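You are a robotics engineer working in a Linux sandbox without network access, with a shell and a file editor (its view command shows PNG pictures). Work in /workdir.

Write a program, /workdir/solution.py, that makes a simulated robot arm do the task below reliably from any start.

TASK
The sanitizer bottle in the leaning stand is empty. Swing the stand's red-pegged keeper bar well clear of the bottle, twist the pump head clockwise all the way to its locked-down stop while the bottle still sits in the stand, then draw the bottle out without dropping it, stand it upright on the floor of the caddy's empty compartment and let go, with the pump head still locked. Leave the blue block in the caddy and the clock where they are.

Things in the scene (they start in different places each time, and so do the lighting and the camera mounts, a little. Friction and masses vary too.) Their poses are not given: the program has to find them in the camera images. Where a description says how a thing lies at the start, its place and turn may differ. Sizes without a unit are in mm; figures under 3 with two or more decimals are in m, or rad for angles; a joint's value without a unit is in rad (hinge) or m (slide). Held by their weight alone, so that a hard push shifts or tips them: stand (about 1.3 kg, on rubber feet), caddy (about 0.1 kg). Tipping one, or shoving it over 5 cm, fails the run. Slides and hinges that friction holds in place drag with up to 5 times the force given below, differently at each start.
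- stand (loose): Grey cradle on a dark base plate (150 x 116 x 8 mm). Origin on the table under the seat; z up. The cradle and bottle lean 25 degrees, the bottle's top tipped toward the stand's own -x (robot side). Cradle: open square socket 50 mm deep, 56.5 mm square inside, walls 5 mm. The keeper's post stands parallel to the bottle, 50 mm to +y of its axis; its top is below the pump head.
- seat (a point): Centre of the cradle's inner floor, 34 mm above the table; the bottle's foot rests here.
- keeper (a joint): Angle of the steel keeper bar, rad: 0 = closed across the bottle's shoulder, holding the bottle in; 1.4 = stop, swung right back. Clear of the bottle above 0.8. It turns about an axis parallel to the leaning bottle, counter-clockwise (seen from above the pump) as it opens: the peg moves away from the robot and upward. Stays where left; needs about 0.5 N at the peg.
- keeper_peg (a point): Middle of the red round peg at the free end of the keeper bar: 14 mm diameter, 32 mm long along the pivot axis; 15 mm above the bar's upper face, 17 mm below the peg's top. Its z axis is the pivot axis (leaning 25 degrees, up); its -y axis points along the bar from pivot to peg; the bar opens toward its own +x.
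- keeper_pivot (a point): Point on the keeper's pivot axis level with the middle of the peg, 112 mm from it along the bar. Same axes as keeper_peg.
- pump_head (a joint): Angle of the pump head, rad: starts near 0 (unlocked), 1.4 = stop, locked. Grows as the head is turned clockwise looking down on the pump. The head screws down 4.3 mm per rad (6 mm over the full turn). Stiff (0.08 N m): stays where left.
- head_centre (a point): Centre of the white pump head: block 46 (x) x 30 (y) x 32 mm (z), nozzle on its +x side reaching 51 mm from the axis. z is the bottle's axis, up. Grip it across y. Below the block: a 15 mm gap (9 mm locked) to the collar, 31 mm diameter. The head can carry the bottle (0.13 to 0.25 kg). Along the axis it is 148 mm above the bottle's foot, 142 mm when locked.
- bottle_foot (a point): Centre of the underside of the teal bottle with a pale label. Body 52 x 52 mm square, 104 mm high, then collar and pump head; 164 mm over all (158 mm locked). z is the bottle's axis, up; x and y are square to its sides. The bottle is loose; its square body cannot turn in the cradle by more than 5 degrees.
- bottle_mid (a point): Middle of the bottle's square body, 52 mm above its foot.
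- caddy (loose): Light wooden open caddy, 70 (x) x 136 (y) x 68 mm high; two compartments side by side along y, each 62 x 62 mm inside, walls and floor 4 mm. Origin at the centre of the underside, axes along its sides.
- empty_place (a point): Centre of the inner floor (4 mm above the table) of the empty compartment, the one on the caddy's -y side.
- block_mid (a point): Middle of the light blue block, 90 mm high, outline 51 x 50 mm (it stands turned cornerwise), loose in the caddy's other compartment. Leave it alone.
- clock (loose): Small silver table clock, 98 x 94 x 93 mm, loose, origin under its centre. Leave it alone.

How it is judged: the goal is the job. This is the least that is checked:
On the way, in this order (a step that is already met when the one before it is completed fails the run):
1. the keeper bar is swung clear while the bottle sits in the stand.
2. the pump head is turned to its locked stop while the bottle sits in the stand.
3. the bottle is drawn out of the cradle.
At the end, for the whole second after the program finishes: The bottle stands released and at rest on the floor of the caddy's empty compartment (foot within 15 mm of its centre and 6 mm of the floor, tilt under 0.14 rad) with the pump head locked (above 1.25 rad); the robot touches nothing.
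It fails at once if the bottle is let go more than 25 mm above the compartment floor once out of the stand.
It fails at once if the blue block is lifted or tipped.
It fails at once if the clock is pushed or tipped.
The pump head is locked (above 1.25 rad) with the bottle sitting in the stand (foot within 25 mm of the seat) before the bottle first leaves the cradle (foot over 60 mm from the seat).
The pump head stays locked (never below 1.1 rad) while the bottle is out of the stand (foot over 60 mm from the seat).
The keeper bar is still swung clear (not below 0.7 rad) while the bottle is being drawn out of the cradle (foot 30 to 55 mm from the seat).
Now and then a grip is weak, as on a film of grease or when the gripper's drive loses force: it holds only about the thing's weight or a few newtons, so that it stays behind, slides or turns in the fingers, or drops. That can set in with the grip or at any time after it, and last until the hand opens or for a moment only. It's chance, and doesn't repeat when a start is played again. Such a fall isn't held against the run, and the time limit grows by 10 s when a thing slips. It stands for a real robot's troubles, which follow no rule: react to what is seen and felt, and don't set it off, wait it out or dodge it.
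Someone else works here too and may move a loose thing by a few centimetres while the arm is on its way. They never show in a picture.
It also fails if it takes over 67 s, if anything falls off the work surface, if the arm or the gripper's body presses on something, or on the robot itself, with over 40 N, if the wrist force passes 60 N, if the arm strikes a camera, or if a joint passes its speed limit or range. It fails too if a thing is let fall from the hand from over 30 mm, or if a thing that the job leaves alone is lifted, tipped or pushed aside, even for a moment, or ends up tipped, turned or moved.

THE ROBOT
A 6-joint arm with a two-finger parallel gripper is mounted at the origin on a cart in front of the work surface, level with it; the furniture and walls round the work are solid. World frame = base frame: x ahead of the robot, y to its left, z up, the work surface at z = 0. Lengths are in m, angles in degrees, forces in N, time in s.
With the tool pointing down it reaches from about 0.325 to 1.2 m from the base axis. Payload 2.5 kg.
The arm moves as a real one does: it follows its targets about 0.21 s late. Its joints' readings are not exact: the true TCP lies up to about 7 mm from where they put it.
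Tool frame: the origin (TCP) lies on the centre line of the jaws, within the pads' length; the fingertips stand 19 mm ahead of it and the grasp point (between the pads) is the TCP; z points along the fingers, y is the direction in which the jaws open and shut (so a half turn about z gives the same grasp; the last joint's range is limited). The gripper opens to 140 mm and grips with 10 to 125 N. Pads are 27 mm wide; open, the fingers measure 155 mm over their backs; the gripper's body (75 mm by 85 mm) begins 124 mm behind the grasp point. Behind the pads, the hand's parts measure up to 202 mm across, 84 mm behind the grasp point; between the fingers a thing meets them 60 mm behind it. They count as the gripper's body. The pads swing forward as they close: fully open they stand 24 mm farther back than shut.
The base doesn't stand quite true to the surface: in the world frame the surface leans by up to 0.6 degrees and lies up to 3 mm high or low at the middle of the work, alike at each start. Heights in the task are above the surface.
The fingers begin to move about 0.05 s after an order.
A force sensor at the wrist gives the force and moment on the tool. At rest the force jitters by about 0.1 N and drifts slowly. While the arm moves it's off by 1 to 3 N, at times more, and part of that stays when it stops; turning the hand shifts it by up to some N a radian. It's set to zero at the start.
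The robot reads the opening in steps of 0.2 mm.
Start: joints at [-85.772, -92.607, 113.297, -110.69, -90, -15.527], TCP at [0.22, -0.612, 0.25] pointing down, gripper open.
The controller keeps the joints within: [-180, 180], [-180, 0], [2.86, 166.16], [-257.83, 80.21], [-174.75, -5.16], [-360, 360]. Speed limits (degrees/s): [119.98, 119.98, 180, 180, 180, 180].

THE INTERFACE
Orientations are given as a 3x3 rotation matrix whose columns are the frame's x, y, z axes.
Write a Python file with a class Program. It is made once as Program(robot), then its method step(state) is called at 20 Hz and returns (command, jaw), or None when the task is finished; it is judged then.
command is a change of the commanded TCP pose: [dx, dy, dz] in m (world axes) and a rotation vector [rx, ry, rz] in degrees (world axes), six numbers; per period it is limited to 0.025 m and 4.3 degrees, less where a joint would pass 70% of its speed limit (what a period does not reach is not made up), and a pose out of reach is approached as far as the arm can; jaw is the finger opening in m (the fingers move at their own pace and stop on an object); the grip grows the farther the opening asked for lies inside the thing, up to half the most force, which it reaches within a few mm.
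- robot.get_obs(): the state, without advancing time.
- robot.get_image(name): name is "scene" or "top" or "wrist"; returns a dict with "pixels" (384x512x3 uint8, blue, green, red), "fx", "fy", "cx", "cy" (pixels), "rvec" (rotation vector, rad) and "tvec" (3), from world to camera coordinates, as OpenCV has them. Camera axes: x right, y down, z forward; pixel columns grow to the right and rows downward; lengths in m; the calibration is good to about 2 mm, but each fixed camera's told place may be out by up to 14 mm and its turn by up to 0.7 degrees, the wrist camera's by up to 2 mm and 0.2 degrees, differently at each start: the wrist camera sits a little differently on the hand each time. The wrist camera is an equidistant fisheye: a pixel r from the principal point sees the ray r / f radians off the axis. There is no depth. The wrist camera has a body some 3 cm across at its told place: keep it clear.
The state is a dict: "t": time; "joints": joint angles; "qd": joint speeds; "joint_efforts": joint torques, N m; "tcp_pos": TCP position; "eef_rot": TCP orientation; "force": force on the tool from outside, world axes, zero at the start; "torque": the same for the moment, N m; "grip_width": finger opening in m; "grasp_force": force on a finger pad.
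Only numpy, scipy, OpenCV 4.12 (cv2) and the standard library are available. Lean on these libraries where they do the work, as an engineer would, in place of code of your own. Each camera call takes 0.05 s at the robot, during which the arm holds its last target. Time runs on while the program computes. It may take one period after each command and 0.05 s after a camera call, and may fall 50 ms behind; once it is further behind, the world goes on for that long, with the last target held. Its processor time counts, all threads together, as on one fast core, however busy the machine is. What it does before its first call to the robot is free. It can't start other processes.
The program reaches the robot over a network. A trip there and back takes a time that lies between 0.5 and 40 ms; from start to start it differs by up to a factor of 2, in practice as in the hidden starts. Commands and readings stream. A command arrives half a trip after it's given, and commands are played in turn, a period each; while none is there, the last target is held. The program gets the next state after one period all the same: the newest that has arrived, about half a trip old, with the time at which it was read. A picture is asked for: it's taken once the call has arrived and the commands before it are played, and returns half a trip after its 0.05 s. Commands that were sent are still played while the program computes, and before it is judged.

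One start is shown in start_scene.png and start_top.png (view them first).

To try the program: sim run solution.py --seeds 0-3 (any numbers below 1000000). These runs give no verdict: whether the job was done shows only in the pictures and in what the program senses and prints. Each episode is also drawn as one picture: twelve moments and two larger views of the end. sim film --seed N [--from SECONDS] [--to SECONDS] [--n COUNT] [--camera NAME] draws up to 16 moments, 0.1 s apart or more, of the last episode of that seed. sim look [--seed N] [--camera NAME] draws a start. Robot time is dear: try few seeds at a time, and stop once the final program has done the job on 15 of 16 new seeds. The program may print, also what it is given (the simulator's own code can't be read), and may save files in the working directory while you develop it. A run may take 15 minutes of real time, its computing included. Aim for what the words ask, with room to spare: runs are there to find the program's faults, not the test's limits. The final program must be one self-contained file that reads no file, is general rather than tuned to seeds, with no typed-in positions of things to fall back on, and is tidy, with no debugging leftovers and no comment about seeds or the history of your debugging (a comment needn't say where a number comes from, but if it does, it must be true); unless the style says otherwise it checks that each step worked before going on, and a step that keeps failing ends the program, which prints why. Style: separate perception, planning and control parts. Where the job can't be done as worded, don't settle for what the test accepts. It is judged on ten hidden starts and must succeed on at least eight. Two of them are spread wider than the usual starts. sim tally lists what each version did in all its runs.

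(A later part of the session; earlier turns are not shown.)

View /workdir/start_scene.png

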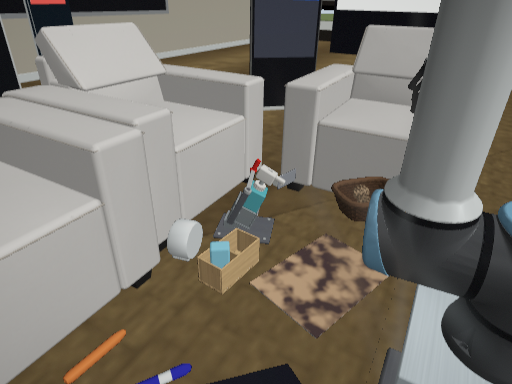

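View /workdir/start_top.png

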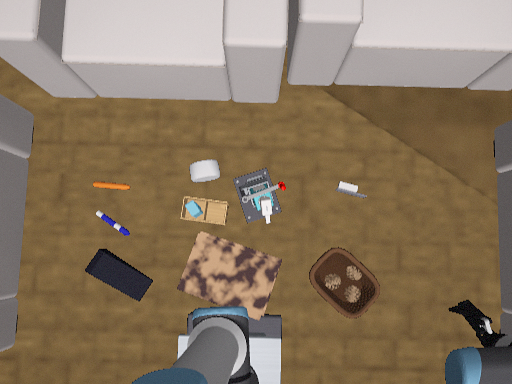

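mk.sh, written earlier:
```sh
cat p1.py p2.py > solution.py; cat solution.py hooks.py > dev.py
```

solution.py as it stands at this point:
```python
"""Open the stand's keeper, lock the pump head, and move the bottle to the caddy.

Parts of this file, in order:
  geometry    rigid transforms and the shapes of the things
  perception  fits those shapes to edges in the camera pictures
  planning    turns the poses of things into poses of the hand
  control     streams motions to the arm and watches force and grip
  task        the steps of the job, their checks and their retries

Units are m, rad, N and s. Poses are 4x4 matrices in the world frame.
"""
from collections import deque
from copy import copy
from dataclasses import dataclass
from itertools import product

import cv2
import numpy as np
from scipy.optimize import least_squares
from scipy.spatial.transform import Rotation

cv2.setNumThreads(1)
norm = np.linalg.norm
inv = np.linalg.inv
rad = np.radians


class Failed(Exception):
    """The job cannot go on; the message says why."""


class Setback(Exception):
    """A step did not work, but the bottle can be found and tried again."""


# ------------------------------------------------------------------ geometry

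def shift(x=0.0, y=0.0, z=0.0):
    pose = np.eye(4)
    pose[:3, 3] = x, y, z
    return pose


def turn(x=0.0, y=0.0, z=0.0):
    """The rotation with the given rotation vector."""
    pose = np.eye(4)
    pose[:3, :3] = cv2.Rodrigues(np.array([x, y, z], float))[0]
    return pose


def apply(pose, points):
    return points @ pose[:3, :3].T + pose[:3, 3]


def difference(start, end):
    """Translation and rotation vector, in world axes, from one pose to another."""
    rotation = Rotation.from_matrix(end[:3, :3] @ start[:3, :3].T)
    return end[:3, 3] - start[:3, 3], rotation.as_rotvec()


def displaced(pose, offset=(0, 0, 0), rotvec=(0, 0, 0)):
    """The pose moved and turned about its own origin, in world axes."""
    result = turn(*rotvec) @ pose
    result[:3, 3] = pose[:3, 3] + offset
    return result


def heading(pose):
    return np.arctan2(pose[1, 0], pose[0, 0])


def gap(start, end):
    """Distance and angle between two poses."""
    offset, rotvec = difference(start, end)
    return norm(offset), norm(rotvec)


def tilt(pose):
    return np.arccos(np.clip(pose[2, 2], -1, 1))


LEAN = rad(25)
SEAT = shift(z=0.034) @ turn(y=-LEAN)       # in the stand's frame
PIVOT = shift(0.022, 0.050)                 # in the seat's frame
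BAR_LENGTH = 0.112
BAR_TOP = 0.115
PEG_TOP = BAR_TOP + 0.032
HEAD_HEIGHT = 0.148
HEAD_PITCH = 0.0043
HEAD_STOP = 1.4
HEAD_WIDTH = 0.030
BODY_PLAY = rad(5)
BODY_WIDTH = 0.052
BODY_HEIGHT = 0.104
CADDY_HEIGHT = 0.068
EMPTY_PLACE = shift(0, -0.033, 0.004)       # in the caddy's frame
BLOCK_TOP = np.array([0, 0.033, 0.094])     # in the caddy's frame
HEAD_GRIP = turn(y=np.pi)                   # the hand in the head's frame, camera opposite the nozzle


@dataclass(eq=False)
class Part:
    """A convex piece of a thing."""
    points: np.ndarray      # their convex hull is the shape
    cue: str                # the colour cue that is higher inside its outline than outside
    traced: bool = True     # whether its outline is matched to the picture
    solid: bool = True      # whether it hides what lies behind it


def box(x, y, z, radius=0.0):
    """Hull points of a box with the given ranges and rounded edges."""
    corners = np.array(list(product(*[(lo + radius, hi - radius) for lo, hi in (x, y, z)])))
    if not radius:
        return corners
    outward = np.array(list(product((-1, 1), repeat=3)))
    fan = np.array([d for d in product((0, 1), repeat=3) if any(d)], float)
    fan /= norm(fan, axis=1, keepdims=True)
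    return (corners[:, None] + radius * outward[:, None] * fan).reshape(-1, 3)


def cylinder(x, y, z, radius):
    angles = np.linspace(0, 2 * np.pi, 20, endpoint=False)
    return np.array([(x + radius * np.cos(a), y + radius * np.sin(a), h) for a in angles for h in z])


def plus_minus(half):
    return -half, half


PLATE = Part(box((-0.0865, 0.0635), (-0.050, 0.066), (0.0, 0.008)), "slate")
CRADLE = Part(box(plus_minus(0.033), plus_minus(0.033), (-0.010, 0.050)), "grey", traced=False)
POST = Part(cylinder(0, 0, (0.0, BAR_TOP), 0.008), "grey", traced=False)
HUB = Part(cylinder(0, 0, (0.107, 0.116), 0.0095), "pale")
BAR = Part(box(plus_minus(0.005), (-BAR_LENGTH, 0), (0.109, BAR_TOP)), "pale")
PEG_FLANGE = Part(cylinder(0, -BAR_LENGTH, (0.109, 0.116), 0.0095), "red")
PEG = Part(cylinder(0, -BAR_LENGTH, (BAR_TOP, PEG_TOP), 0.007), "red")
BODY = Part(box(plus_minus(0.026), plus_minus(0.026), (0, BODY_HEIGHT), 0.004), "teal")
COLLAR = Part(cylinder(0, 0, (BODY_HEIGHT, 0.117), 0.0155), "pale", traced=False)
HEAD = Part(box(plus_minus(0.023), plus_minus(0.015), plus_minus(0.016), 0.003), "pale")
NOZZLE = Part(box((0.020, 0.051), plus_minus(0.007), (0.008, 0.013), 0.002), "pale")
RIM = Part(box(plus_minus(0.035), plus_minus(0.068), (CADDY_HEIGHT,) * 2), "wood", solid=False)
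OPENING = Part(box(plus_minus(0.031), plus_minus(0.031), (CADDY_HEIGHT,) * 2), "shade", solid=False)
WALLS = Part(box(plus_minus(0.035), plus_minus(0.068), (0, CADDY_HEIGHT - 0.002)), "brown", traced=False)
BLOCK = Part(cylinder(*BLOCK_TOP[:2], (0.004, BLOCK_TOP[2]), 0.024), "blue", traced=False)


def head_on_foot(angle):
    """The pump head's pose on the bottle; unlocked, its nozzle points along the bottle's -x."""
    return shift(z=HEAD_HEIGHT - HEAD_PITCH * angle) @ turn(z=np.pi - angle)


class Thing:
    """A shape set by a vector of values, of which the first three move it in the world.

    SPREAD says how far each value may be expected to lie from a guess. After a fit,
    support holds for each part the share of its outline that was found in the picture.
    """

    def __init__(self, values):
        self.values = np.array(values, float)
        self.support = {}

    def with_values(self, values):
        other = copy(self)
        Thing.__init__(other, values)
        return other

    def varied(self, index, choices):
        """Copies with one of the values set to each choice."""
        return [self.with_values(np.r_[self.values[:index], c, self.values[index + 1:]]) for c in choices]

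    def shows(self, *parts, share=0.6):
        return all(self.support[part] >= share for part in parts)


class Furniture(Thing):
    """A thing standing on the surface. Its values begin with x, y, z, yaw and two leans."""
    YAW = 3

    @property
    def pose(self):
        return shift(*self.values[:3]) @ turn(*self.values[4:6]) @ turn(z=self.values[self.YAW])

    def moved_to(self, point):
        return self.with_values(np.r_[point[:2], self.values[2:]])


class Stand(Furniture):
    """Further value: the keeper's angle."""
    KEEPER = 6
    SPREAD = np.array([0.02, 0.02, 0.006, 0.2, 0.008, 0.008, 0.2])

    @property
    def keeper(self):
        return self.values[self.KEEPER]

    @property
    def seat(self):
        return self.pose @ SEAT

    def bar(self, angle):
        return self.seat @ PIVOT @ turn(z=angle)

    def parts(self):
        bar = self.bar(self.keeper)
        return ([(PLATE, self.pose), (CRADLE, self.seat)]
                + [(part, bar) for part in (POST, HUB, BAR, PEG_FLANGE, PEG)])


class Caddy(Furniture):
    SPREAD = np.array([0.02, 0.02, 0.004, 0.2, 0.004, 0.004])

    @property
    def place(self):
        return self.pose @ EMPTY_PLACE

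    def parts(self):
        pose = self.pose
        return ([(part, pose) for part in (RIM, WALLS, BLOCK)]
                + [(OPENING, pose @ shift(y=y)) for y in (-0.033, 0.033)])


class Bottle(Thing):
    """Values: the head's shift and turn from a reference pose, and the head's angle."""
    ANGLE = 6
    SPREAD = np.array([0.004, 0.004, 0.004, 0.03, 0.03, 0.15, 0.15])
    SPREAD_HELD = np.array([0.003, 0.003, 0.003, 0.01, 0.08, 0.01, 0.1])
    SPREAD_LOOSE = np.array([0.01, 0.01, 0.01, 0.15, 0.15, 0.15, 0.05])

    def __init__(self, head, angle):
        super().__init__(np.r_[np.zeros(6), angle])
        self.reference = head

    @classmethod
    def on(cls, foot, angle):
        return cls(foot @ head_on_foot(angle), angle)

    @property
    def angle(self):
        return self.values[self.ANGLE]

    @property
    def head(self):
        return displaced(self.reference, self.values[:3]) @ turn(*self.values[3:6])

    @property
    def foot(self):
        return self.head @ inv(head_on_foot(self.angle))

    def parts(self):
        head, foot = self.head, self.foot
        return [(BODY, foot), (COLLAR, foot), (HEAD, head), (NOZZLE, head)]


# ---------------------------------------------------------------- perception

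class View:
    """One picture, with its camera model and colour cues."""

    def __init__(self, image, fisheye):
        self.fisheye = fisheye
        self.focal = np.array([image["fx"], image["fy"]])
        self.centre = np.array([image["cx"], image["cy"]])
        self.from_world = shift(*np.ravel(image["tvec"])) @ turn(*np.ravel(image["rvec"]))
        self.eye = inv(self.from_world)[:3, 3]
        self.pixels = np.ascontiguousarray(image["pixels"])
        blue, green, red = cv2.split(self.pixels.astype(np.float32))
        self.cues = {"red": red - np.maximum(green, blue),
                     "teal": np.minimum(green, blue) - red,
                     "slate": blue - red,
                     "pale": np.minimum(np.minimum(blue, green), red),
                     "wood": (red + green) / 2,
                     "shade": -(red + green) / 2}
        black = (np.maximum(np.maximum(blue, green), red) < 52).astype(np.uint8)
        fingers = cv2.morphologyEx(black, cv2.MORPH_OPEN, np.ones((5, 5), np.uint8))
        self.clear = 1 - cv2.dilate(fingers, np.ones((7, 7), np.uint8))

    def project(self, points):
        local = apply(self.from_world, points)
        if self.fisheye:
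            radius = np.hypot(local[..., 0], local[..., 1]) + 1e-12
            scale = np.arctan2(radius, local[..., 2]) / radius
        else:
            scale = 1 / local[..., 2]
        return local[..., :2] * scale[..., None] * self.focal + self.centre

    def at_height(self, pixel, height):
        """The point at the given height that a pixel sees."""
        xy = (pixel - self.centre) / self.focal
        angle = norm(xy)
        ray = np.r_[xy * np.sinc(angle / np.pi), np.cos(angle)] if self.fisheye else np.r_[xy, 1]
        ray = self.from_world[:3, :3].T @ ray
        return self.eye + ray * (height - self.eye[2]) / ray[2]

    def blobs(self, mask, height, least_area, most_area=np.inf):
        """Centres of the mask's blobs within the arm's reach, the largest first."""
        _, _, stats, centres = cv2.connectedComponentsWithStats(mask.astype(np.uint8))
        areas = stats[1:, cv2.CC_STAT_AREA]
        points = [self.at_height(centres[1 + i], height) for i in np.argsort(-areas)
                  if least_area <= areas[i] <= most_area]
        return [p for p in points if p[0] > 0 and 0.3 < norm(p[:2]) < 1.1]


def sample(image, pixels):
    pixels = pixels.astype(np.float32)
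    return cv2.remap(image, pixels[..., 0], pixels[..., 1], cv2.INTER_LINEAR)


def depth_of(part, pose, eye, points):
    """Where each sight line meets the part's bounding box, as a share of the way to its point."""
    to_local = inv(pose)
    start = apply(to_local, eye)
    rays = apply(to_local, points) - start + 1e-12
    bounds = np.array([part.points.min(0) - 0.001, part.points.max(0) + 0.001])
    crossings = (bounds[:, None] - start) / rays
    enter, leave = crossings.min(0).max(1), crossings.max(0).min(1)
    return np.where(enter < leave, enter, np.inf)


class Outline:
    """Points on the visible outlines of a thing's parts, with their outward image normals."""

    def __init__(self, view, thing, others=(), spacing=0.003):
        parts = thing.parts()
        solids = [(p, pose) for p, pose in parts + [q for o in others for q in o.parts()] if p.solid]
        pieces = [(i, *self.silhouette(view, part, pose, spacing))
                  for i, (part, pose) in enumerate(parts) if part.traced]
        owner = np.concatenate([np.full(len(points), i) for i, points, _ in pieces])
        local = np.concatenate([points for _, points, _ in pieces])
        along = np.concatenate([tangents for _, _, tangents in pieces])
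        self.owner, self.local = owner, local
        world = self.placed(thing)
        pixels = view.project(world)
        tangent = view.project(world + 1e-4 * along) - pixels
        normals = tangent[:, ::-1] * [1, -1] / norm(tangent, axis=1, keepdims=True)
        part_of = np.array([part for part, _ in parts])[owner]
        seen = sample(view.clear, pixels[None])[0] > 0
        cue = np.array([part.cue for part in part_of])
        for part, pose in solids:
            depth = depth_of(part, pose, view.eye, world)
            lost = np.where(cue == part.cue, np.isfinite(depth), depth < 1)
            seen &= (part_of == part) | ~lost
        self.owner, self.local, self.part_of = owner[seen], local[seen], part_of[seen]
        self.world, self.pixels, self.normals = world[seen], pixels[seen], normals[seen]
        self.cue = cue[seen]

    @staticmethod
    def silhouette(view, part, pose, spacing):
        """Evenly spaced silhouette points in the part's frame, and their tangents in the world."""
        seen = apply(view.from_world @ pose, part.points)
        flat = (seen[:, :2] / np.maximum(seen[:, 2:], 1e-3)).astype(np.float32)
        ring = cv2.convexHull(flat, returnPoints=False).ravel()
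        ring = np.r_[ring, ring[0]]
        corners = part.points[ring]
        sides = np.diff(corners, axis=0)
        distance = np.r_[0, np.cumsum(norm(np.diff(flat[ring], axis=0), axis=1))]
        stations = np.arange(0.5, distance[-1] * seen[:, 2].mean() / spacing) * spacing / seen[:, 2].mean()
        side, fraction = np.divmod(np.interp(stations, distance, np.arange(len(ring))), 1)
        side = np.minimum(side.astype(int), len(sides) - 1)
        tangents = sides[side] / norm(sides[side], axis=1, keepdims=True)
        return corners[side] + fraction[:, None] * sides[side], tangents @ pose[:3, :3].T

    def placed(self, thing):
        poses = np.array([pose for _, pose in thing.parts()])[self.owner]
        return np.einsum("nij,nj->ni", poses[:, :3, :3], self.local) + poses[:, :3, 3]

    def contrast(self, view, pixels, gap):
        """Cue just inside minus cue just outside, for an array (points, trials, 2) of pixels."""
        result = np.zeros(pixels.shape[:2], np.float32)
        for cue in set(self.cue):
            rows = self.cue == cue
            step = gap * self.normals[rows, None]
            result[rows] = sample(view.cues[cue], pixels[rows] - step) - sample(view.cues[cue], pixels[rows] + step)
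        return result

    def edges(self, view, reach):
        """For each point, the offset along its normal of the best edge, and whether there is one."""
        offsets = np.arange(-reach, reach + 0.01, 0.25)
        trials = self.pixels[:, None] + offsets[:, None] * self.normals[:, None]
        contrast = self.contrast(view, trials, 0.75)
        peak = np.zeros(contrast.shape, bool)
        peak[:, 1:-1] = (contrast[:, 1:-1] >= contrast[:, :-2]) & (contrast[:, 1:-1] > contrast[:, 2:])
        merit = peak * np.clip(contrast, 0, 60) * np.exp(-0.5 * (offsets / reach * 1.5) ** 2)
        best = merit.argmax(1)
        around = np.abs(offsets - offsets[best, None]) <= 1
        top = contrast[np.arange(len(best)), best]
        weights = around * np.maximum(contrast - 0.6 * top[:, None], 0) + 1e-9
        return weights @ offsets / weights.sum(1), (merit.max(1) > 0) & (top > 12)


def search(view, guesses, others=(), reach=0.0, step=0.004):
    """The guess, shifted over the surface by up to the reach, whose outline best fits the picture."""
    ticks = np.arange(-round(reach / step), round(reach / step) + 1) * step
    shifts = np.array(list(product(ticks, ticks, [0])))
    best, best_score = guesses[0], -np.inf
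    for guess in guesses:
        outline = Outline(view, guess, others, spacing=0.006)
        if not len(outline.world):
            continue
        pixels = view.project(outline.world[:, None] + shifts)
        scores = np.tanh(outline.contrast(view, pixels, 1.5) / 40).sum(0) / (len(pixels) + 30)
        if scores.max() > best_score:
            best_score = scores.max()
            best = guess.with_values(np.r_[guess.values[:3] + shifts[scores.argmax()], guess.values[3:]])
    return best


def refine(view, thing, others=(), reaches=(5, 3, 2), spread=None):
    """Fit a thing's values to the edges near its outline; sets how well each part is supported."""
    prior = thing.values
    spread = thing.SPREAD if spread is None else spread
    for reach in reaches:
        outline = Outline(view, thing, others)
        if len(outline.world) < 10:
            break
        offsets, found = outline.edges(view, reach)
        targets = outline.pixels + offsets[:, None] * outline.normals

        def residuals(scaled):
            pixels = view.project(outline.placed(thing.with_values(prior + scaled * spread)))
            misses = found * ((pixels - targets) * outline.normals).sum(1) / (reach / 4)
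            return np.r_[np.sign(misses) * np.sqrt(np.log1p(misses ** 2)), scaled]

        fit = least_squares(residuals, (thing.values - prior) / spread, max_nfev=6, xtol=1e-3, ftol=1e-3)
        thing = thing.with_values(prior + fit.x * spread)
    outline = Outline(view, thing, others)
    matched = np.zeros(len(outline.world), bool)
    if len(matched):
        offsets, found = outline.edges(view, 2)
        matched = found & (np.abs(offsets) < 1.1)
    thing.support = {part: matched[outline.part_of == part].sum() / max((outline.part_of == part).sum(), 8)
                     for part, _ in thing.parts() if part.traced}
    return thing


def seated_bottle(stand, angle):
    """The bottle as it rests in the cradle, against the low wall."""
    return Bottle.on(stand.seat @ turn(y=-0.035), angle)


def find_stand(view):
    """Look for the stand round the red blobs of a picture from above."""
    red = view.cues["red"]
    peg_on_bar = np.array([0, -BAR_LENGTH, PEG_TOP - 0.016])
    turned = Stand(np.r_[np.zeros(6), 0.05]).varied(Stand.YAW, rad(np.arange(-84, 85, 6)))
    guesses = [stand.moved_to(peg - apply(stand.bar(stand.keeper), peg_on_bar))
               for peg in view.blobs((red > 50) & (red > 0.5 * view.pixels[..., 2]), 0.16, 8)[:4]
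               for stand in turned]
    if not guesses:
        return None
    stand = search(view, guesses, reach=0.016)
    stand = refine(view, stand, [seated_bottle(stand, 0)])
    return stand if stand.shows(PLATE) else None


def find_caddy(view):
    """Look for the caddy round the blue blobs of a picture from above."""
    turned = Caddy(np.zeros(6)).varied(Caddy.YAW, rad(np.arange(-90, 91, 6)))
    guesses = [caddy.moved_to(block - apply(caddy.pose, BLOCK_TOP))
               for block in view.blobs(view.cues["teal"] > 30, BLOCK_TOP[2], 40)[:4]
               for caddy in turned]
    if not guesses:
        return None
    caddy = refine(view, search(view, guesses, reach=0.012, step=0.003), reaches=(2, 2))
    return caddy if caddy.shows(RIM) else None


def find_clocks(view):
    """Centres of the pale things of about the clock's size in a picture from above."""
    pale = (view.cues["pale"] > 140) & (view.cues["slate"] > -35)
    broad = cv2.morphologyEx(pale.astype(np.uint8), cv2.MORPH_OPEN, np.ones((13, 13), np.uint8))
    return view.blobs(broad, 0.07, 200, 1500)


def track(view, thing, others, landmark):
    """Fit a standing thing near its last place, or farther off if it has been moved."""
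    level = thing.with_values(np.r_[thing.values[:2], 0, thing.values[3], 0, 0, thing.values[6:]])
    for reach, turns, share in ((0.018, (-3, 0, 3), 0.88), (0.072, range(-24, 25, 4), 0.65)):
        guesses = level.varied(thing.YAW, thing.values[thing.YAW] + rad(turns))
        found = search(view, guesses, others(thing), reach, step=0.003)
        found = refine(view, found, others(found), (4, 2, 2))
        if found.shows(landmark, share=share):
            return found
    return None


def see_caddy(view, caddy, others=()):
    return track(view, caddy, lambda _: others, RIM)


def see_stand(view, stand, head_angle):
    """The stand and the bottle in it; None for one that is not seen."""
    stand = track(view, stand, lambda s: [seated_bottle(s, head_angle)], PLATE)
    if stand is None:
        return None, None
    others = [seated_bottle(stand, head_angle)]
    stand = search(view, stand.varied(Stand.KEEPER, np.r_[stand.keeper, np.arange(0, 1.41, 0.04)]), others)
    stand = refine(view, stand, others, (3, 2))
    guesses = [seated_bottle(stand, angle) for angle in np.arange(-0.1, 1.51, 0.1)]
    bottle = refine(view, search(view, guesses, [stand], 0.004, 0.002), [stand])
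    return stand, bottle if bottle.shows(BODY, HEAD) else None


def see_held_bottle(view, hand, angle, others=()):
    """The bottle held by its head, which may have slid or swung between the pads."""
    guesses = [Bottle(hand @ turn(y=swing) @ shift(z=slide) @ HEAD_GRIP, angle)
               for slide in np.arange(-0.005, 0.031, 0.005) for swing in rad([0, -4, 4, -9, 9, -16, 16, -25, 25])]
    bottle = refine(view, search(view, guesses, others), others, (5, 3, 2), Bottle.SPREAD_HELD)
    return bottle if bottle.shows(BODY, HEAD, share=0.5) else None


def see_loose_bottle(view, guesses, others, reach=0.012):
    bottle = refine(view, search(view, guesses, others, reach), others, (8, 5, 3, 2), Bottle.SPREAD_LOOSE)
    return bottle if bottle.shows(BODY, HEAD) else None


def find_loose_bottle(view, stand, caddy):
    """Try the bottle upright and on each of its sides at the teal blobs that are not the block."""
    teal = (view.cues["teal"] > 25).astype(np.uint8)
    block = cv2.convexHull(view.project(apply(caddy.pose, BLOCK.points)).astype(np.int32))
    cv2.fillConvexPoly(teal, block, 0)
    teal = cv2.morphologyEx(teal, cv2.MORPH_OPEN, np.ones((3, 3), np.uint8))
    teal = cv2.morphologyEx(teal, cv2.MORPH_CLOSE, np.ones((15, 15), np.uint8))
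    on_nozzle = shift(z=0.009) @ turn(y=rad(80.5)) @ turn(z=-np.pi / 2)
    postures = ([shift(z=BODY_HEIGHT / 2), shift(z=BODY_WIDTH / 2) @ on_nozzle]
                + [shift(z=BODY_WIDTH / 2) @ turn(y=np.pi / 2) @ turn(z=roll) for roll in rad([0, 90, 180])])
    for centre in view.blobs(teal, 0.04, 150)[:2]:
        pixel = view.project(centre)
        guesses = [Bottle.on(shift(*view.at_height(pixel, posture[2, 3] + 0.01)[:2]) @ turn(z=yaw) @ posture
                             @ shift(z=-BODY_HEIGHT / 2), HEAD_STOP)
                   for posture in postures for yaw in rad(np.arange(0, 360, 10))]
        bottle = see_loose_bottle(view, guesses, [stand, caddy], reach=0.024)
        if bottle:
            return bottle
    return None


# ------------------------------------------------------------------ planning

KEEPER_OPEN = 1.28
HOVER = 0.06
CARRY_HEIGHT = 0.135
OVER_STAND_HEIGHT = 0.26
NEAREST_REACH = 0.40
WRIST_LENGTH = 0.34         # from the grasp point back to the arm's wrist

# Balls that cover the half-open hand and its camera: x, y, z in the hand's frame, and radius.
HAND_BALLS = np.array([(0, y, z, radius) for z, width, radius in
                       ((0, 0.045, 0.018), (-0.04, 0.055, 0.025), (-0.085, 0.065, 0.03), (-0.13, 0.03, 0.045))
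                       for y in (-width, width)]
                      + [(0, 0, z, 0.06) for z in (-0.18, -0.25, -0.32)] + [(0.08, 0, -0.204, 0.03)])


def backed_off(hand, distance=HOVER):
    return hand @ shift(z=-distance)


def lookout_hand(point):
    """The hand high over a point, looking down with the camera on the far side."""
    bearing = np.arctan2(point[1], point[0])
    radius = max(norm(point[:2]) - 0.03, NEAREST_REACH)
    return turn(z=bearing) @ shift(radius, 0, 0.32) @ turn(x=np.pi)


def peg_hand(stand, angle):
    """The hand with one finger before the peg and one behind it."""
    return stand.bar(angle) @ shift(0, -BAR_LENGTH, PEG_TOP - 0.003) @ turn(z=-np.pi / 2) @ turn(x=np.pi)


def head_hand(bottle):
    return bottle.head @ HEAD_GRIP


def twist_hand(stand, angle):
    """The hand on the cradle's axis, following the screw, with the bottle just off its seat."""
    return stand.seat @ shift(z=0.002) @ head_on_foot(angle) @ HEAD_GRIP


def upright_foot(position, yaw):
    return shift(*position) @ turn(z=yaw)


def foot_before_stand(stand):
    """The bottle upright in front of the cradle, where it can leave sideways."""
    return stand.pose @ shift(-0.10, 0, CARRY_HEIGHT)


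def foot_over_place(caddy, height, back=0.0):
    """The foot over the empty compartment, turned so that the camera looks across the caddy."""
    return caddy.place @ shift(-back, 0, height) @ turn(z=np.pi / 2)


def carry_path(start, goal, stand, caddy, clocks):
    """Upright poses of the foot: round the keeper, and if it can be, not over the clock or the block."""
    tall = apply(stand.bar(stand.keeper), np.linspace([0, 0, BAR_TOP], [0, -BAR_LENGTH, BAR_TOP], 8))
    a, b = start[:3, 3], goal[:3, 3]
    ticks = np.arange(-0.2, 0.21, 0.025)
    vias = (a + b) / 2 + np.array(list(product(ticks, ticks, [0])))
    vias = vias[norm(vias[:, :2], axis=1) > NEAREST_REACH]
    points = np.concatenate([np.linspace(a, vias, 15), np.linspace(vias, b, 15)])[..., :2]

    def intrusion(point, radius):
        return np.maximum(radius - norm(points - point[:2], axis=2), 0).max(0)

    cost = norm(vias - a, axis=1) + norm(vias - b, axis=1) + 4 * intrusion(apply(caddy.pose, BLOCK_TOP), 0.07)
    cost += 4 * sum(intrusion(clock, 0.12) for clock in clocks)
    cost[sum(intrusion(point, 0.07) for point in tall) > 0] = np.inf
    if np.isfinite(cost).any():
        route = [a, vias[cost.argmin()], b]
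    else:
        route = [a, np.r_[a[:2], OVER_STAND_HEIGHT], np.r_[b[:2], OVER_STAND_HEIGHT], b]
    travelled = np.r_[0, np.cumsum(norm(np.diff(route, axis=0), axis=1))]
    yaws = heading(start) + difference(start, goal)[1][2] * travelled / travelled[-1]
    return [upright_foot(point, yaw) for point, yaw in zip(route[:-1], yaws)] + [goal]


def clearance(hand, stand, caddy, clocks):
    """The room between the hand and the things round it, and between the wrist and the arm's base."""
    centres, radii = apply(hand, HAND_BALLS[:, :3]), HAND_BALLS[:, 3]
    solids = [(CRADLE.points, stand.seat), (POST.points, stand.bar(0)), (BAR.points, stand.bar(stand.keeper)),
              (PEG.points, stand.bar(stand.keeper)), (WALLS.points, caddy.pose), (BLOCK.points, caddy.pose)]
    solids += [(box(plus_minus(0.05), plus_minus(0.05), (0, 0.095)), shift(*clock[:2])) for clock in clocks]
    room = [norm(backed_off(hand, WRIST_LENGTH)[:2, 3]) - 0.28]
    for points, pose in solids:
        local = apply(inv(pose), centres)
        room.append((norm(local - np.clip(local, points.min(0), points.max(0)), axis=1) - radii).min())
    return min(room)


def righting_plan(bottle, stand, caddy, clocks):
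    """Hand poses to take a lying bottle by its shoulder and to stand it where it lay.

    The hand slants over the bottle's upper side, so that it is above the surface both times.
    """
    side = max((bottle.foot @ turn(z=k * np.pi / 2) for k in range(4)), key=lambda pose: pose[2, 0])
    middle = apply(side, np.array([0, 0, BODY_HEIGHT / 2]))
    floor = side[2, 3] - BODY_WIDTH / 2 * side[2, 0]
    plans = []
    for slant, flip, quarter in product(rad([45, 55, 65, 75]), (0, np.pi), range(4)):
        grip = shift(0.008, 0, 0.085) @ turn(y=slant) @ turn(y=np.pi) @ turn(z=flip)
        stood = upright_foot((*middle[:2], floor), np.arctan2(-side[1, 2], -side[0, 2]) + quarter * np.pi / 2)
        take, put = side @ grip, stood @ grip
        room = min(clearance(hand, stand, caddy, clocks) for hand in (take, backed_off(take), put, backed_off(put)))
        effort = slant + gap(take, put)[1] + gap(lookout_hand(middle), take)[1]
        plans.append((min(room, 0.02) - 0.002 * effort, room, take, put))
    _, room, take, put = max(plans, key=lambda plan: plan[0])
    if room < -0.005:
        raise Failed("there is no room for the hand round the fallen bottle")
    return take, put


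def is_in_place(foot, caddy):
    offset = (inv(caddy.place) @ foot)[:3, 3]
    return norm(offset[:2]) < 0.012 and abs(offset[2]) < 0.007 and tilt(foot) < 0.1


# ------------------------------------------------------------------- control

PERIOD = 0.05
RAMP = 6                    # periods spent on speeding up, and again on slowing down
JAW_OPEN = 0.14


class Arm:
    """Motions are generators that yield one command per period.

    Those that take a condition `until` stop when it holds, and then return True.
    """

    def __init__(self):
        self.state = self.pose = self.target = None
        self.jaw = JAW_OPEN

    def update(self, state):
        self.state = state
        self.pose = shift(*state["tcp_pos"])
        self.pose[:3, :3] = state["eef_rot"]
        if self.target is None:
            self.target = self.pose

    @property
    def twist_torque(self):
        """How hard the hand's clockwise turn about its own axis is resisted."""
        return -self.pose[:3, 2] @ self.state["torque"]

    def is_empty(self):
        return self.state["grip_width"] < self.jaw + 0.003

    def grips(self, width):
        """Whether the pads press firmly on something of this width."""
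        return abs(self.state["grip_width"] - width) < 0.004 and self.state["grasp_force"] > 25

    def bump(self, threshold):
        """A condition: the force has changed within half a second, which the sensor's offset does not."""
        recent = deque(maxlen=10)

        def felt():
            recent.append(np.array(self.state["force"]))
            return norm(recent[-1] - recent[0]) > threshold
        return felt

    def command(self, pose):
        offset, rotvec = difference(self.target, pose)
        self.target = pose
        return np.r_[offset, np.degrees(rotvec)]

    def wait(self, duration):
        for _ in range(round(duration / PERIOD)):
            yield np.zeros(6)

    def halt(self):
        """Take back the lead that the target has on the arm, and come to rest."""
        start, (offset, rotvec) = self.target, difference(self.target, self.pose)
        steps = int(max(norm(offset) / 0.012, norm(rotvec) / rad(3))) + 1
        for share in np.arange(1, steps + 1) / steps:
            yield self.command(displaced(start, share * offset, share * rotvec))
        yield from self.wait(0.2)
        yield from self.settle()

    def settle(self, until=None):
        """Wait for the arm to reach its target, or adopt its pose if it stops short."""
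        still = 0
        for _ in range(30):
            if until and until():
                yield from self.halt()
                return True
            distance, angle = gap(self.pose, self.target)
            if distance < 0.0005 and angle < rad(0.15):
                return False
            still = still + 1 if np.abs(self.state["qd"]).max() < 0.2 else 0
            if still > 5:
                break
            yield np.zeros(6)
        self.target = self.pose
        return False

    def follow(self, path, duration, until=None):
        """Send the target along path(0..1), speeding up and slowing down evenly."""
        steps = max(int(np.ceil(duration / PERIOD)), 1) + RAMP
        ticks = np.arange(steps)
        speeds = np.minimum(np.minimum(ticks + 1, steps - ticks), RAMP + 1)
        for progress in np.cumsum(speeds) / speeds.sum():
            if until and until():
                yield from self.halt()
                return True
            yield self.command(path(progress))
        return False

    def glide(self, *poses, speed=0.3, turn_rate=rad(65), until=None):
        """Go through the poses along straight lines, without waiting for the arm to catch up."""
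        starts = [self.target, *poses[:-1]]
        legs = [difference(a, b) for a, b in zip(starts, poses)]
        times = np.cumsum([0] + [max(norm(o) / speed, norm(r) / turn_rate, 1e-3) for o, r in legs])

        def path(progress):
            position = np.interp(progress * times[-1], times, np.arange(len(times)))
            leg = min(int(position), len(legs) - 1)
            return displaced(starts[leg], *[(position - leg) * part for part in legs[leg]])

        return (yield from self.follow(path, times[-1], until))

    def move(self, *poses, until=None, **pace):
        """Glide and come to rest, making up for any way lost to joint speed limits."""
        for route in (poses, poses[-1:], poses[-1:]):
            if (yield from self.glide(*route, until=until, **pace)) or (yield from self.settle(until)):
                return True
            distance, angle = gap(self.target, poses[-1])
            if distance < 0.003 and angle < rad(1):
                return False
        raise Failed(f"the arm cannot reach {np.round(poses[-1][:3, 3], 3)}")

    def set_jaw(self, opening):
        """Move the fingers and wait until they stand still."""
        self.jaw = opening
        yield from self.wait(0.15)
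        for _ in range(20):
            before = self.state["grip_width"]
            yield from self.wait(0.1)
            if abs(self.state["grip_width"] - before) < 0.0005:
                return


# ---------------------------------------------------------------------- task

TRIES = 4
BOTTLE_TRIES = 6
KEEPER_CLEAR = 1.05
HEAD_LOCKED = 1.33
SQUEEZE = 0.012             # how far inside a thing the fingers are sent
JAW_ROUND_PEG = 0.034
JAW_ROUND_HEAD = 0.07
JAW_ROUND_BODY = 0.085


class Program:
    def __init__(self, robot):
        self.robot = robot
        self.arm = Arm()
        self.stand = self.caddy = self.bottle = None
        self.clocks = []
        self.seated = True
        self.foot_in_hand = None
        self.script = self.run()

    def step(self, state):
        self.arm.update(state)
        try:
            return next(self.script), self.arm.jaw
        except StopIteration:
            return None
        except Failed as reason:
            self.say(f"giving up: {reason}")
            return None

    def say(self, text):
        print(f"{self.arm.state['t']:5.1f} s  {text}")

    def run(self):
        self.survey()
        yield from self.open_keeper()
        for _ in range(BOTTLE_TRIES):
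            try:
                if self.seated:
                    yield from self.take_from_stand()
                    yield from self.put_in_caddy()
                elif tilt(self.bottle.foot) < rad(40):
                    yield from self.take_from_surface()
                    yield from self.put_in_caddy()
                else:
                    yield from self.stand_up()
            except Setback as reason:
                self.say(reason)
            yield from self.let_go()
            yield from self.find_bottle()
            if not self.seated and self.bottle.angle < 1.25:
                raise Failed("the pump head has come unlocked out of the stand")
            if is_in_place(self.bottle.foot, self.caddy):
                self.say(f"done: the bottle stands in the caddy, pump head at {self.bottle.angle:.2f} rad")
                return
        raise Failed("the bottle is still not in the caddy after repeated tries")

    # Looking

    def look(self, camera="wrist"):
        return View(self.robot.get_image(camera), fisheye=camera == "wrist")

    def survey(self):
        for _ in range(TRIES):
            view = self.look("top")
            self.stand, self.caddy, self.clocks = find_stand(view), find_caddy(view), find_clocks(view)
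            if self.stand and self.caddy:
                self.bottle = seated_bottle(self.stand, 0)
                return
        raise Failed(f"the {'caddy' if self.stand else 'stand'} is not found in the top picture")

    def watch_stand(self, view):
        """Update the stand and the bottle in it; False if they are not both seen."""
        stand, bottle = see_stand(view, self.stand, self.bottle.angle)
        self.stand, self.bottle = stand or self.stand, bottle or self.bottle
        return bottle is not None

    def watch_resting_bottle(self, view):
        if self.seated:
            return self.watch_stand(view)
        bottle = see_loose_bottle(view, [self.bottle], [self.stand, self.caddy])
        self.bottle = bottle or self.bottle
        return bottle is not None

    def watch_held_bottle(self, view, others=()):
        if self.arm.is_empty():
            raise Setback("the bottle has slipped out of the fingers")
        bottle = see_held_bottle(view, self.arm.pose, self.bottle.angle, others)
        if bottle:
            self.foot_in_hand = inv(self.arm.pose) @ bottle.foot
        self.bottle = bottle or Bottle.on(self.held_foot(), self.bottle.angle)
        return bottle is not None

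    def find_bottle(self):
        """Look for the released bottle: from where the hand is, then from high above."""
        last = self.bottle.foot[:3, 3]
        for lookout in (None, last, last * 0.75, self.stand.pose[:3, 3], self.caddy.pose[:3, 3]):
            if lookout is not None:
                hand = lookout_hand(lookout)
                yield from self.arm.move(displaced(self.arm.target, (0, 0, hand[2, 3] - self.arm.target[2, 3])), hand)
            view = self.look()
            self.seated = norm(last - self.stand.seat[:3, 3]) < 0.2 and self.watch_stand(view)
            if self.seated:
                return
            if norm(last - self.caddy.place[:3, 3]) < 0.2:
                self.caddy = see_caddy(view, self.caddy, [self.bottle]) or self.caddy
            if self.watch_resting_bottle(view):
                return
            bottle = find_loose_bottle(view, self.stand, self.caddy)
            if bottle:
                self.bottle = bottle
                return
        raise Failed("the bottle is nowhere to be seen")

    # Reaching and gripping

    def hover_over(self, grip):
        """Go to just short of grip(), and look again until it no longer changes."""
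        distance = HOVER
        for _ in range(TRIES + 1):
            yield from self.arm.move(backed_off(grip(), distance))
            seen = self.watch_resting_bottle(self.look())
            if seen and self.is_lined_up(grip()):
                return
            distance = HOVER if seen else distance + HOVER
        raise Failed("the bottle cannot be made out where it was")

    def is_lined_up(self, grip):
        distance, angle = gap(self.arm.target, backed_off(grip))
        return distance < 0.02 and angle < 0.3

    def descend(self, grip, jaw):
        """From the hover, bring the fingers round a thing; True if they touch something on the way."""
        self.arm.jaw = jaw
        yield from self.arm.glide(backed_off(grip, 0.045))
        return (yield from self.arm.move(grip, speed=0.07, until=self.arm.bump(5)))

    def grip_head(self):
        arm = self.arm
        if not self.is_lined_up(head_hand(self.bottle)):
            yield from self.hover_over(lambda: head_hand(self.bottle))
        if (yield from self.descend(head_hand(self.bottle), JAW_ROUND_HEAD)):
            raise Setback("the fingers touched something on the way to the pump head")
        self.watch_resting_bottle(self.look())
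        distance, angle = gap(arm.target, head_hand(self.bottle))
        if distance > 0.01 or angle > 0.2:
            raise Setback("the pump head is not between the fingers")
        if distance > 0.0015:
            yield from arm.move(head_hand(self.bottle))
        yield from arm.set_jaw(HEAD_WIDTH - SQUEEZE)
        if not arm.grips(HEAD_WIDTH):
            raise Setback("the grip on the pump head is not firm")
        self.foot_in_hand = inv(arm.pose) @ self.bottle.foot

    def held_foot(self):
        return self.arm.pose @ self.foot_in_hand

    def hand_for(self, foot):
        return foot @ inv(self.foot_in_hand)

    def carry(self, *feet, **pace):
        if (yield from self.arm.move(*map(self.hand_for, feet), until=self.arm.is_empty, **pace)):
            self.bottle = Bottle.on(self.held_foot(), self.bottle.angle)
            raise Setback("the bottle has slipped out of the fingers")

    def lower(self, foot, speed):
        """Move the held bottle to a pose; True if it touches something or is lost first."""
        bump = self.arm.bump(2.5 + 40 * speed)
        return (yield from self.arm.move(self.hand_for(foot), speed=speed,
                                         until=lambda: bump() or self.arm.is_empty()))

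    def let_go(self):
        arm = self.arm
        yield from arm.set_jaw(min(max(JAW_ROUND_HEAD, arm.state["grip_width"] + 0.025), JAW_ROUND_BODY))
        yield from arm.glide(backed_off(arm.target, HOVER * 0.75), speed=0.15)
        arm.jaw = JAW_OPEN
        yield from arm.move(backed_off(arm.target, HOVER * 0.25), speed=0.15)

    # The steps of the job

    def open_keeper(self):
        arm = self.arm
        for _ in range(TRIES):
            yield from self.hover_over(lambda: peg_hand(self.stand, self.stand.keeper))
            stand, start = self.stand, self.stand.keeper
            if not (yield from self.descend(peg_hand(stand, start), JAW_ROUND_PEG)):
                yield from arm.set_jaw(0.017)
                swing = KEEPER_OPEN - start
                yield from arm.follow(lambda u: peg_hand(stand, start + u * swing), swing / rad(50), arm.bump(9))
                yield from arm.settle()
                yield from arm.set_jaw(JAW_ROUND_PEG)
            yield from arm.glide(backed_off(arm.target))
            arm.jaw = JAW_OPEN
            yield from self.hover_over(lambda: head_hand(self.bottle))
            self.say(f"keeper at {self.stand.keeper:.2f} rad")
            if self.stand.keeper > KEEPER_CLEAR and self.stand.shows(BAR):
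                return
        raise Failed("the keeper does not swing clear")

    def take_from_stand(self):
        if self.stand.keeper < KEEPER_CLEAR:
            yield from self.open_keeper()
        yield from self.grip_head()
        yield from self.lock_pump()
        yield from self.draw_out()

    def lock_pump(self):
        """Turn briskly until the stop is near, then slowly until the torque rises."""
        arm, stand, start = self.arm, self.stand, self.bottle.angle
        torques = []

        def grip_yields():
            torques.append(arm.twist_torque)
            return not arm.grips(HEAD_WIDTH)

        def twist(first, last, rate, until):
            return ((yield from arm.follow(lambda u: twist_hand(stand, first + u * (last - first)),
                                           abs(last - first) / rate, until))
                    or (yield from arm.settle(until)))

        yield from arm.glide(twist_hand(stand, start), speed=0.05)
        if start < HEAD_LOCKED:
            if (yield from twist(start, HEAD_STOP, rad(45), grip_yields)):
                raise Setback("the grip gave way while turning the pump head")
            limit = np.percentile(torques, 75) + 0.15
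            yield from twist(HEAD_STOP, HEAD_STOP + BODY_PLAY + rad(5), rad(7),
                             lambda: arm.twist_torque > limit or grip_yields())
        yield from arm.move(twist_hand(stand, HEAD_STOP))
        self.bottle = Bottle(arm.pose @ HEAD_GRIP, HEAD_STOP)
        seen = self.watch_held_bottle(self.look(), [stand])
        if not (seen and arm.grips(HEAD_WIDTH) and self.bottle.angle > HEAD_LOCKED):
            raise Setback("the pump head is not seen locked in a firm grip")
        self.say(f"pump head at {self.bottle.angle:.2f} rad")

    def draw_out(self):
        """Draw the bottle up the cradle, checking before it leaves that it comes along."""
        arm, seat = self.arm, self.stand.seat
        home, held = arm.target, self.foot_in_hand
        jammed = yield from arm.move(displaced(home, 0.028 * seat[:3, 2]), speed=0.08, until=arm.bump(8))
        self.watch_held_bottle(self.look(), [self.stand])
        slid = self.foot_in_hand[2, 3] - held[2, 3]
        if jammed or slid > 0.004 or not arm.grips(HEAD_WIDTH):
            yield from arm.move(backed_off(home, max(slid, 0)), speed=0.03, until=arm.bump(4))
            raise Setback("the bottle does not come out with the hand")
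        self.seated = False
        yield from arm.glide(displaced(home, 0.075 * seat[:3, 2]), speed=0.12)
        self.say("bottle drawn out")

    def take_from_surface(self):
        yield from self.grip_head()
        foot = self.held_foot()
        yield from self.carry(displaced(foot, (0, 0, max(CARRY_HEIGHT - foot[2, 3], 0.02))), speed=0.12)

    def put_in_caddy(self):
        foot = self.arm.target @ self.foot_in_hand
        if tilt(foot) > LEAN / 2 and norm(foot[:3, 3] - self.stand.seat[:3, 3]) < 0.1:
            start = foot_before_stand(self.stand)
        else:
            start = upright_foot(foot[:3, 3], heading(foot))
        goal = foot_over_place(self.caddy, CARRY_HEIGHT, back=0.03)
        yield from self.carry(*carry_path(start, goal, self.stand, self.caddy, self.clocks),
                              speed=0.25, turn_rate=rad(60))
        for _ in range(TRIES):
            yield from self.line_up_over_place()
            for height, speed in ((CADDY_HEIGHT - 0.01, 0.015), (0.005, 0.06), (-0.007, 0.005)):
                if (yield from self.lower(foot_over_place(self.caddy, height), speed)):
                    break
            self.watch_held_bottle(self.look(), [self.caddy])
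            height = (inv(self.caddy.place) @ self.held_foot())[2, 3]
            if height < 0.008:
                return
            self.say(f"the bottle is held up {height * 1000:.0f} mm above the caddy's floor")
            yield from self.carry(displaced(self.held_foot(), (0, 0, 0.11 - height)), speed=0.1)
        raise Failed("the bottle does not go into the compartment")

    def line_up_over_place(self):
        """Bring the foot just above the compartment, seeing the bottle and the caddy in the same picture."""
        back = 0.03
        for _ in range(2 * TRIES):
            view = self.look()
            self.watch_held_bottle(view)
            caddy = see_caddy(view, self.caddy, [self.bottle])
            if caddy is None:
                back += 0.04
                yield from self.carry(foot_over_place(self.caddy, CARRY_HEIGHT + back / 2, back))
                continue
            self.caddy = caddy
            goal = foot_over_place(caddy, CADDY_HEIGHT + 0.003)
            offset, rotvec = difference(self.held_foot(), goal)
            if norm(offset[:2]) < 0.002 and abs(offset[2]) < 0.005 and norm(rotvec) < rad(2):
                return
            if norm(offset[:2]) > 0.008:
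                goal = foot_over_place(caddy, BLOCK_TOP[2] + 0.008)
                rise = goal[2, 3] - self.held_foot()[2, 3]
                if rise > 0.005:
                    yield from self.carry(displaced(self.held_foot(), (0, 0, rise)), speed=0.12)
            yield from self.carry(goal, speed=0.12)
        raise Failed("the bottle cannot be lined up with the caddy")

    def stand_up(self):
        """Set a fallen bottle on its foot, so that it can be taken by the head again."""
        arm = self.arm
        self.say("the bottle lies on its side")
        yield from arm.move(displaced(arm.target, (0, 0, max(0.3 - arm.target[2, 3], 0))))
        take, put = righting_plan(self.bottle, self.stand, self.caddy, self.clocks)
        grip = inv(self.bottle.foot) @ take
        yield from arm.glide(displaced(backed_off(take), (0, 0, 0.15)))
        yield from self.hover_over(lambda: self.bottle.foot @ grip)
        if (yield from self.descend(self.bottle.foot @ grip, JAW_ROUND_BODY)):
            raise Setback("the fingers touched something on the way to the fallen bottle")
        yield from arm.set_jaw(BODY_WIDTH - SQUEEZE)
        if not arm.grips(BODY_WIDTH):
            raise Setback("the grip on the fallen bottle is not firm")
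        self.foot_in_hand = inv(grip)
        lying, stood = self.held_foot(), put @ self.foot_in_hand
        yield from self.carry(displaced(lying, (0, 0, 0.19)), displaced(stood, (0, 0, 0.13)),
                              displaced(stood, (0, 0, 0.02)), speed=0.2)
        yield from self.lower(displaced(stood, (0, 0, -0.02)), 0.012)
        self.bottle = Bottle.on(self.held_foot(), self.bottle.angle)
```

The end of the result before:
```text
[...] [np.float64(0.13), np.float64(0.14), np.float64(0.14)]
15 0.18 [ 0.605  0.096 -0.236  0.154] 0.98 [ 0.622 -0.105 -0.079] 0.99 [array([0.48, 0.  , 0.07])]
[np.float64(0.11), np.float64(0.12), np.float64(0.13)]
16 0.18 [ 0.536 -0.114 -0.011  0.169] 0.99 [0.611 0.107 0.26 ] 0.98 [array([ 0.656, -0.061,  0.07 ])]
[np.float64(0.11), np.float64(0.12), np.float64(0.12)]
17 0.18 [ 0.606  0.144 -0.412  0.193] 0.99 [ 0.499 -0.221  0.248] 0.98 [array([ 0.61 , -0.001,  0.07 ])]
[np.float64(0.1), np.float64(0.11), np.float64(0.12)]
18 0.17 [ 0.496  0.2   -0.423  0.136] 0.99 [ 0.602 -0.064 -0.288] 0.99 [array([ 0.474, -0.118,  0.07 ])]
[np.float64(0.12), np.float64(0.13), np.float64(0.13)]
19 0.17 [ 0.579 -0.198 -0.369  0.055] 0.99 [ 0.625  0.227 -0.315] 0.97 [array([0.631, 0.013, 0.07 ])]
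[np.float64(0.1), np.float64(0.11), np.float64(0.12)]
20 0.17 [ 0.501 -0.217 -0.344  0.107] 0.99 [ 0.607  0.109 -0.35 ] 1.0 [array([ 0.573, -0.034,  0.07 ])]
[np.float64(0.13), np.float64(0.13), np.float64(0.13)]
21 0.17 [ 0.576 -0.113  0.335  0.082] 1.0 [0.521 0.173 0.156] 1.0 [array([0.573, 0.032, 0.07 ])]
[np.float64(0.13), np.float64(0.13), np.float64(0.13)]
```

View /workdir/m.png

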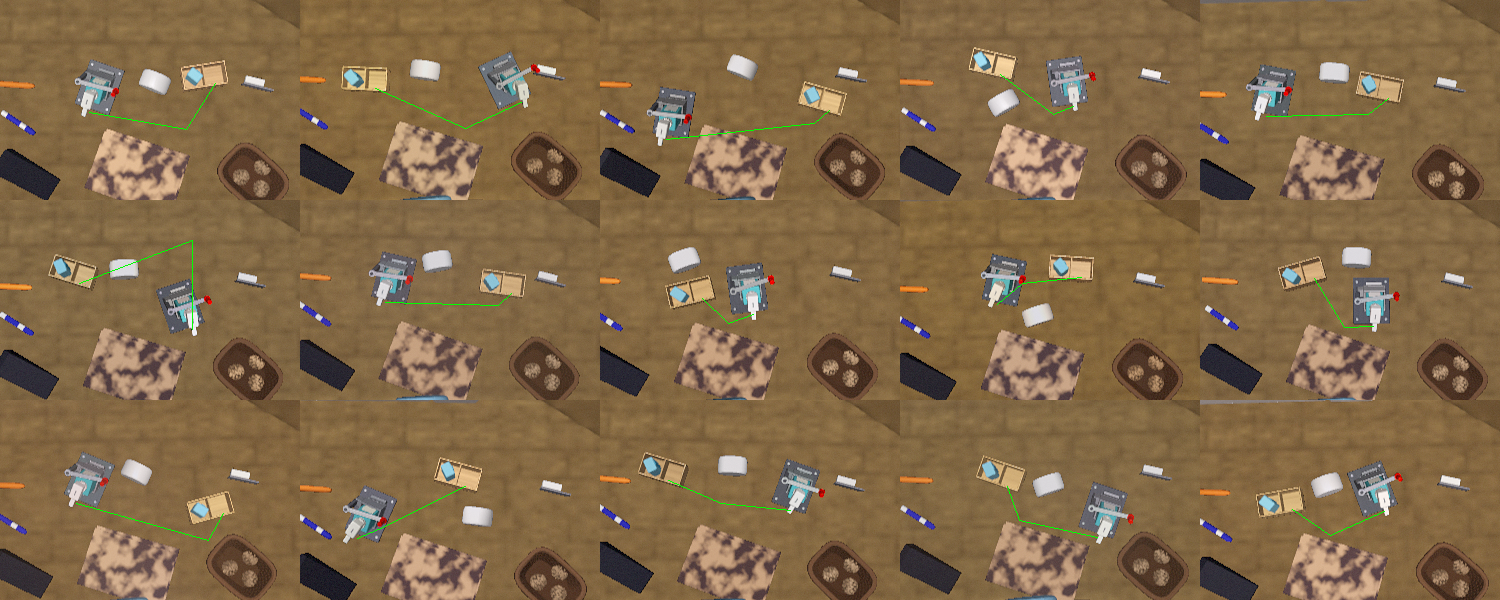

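```bash
cd /workdir; python3 - <<'E'
s=open('/workdir/p2.py').read()
def rep(a,b):
    global s
    assert s.count(a)==1,a
    s=s.replace(a,b)
rep("NEAREST_REACH = 0.40","NEAREST_REACH = 0.36")
rep("np.arange(-0.2, 0.21, 0.025)","np.arange(-0.24, 0.25, 0.02)")
rep("        distance = HOVER\n","        rise = 0.0\n")
rep("move(backed_off(grip(), distance))","move(displaced(backed_off(grip()), (0, 0, rise)))")
rep("distance = HOVER if seen else distance + HOVER","rise = 0.0 if seen else rise + HOVER")
open('/workdir/p2.py','w').write(s)
E
sh mk.sh; sim run dev.py --seeds 2-7
```

```text
seed 2: ran (50.08 s, 1.63 s of it while the program computed)
  peaks (forces smoothed over 0.04 s; joint_speed as a share of its limit): {'wrist_N': 8.84, 'joint_speed': 0.53}
  printed:
     10.4 s  keeper at 1.27 rad
     18.4 s  the pump head is not seen locked in a firm grip
     23.6 s  the pump head is not seen locked in a firm grip
     29.4 s  the pump head is not seen locked in a firm grip
     35.1 s  the pump head is not seen locked in a firm grip
     40.9 s  the pump head is not seen locked in a firm grip
     46.7 s  the pump head is not seen locked in a firm grip
     48.6 s  giving up: the bottle is still not in the caddy after repeated tries
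    log 45189
seed 3: ran (31.09 s, 0.47 s of it while the program computed)
  peaks (forces smoothed over 0.04 s; joint_speed as a share of its limit): {'wrist_N': 6.62, 'joint_speed': 0.3}
  printed:
      9.2 s  keeper at 1.27 rad
     16.8 s  pump head at 1.40 rad
     18.7 s  bottle drawn out
     29.7 s  done: the bottle stands in the caddy, pump head at 1.40 rad
    log 65603
seed 4: ran (33.07 s, 0.53 s of it while the program computed)
  peaks (forces smoothed over 0.04 s; joint_speed as a share of its limit): {'wrist_N': 8.12, 'joint_speed': 0.47}
  printed:
     11.0 s  keeper at 1.26 rad
     18.4 s  pump head at 1.38 rad
     20.2 s  bottle drawn out
     31.7 s  done: the bottle stands in the caddy, pump head at 1.41 rad
    log 48315
seed 5: ran (31.24 s, 0.49 s of it while the program computed)
  peaks (forces smoothed over 0.04 s; joint_speed as a share of its limit): {'wrist_N': 5.48, 'joint_speed': 0.3}
  printed:
      9.1 s  keeper at 1.24 rad
     16.5 s  pump head at 1.39 rad
     18.3 s  bottle drawn out
     29.9 s  done: the bottle stands in the caddy, pump head at 1.40 rad
    log 54260
seed 6: ran (31.98 s, 0.48 s of it while the program computed)
  peaks (forces smoothed over 0.04 s; joint_speed as a share of its limit): {'wrist_N': 7.52, 'joint_speed': 0.47}
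  printed:
      9.8 s  keeper at 1.27 rad
     17.1 s  pump head at 1.39 rad
     19.0 s  bottle drawn out
     30.6 s  done: the bottle stands in the caddy, pump head at 1.40 rad
    log 92537
seed 7: ran (31.66 s, 0.71 s of it while the program computed)
  peaks (forces smoothed over 0.04 s; joint_speed as a share of its limit): {'wrist_N': 6.48, 'joint_speed': 0.29}
  printed:
      9.2 s  keeper at 1.27 rad
     16.7 s  pump head at 1.39 rad
     18.6 s  bottle drawn out
     30.1 s  done: the bottle stands in the caddy, pump head at 1.40 rad
    log 87486
seed 2 drawn, picture: /workdir/pics/film_11_2.png
seed 3 drawn, picture: /workdir/pics/film_11_3.png
seed 4 drawn, picture: /workdir/pics/film_11_4.png
seed 5 drawn, picture: /workdir/pics/film_11_5.png
seed 6 drawn, picture: /workdir/pics/film_11_6.png
seed 7 drawn, picture: /workdir/pics/film_11_7.png
6 run
```

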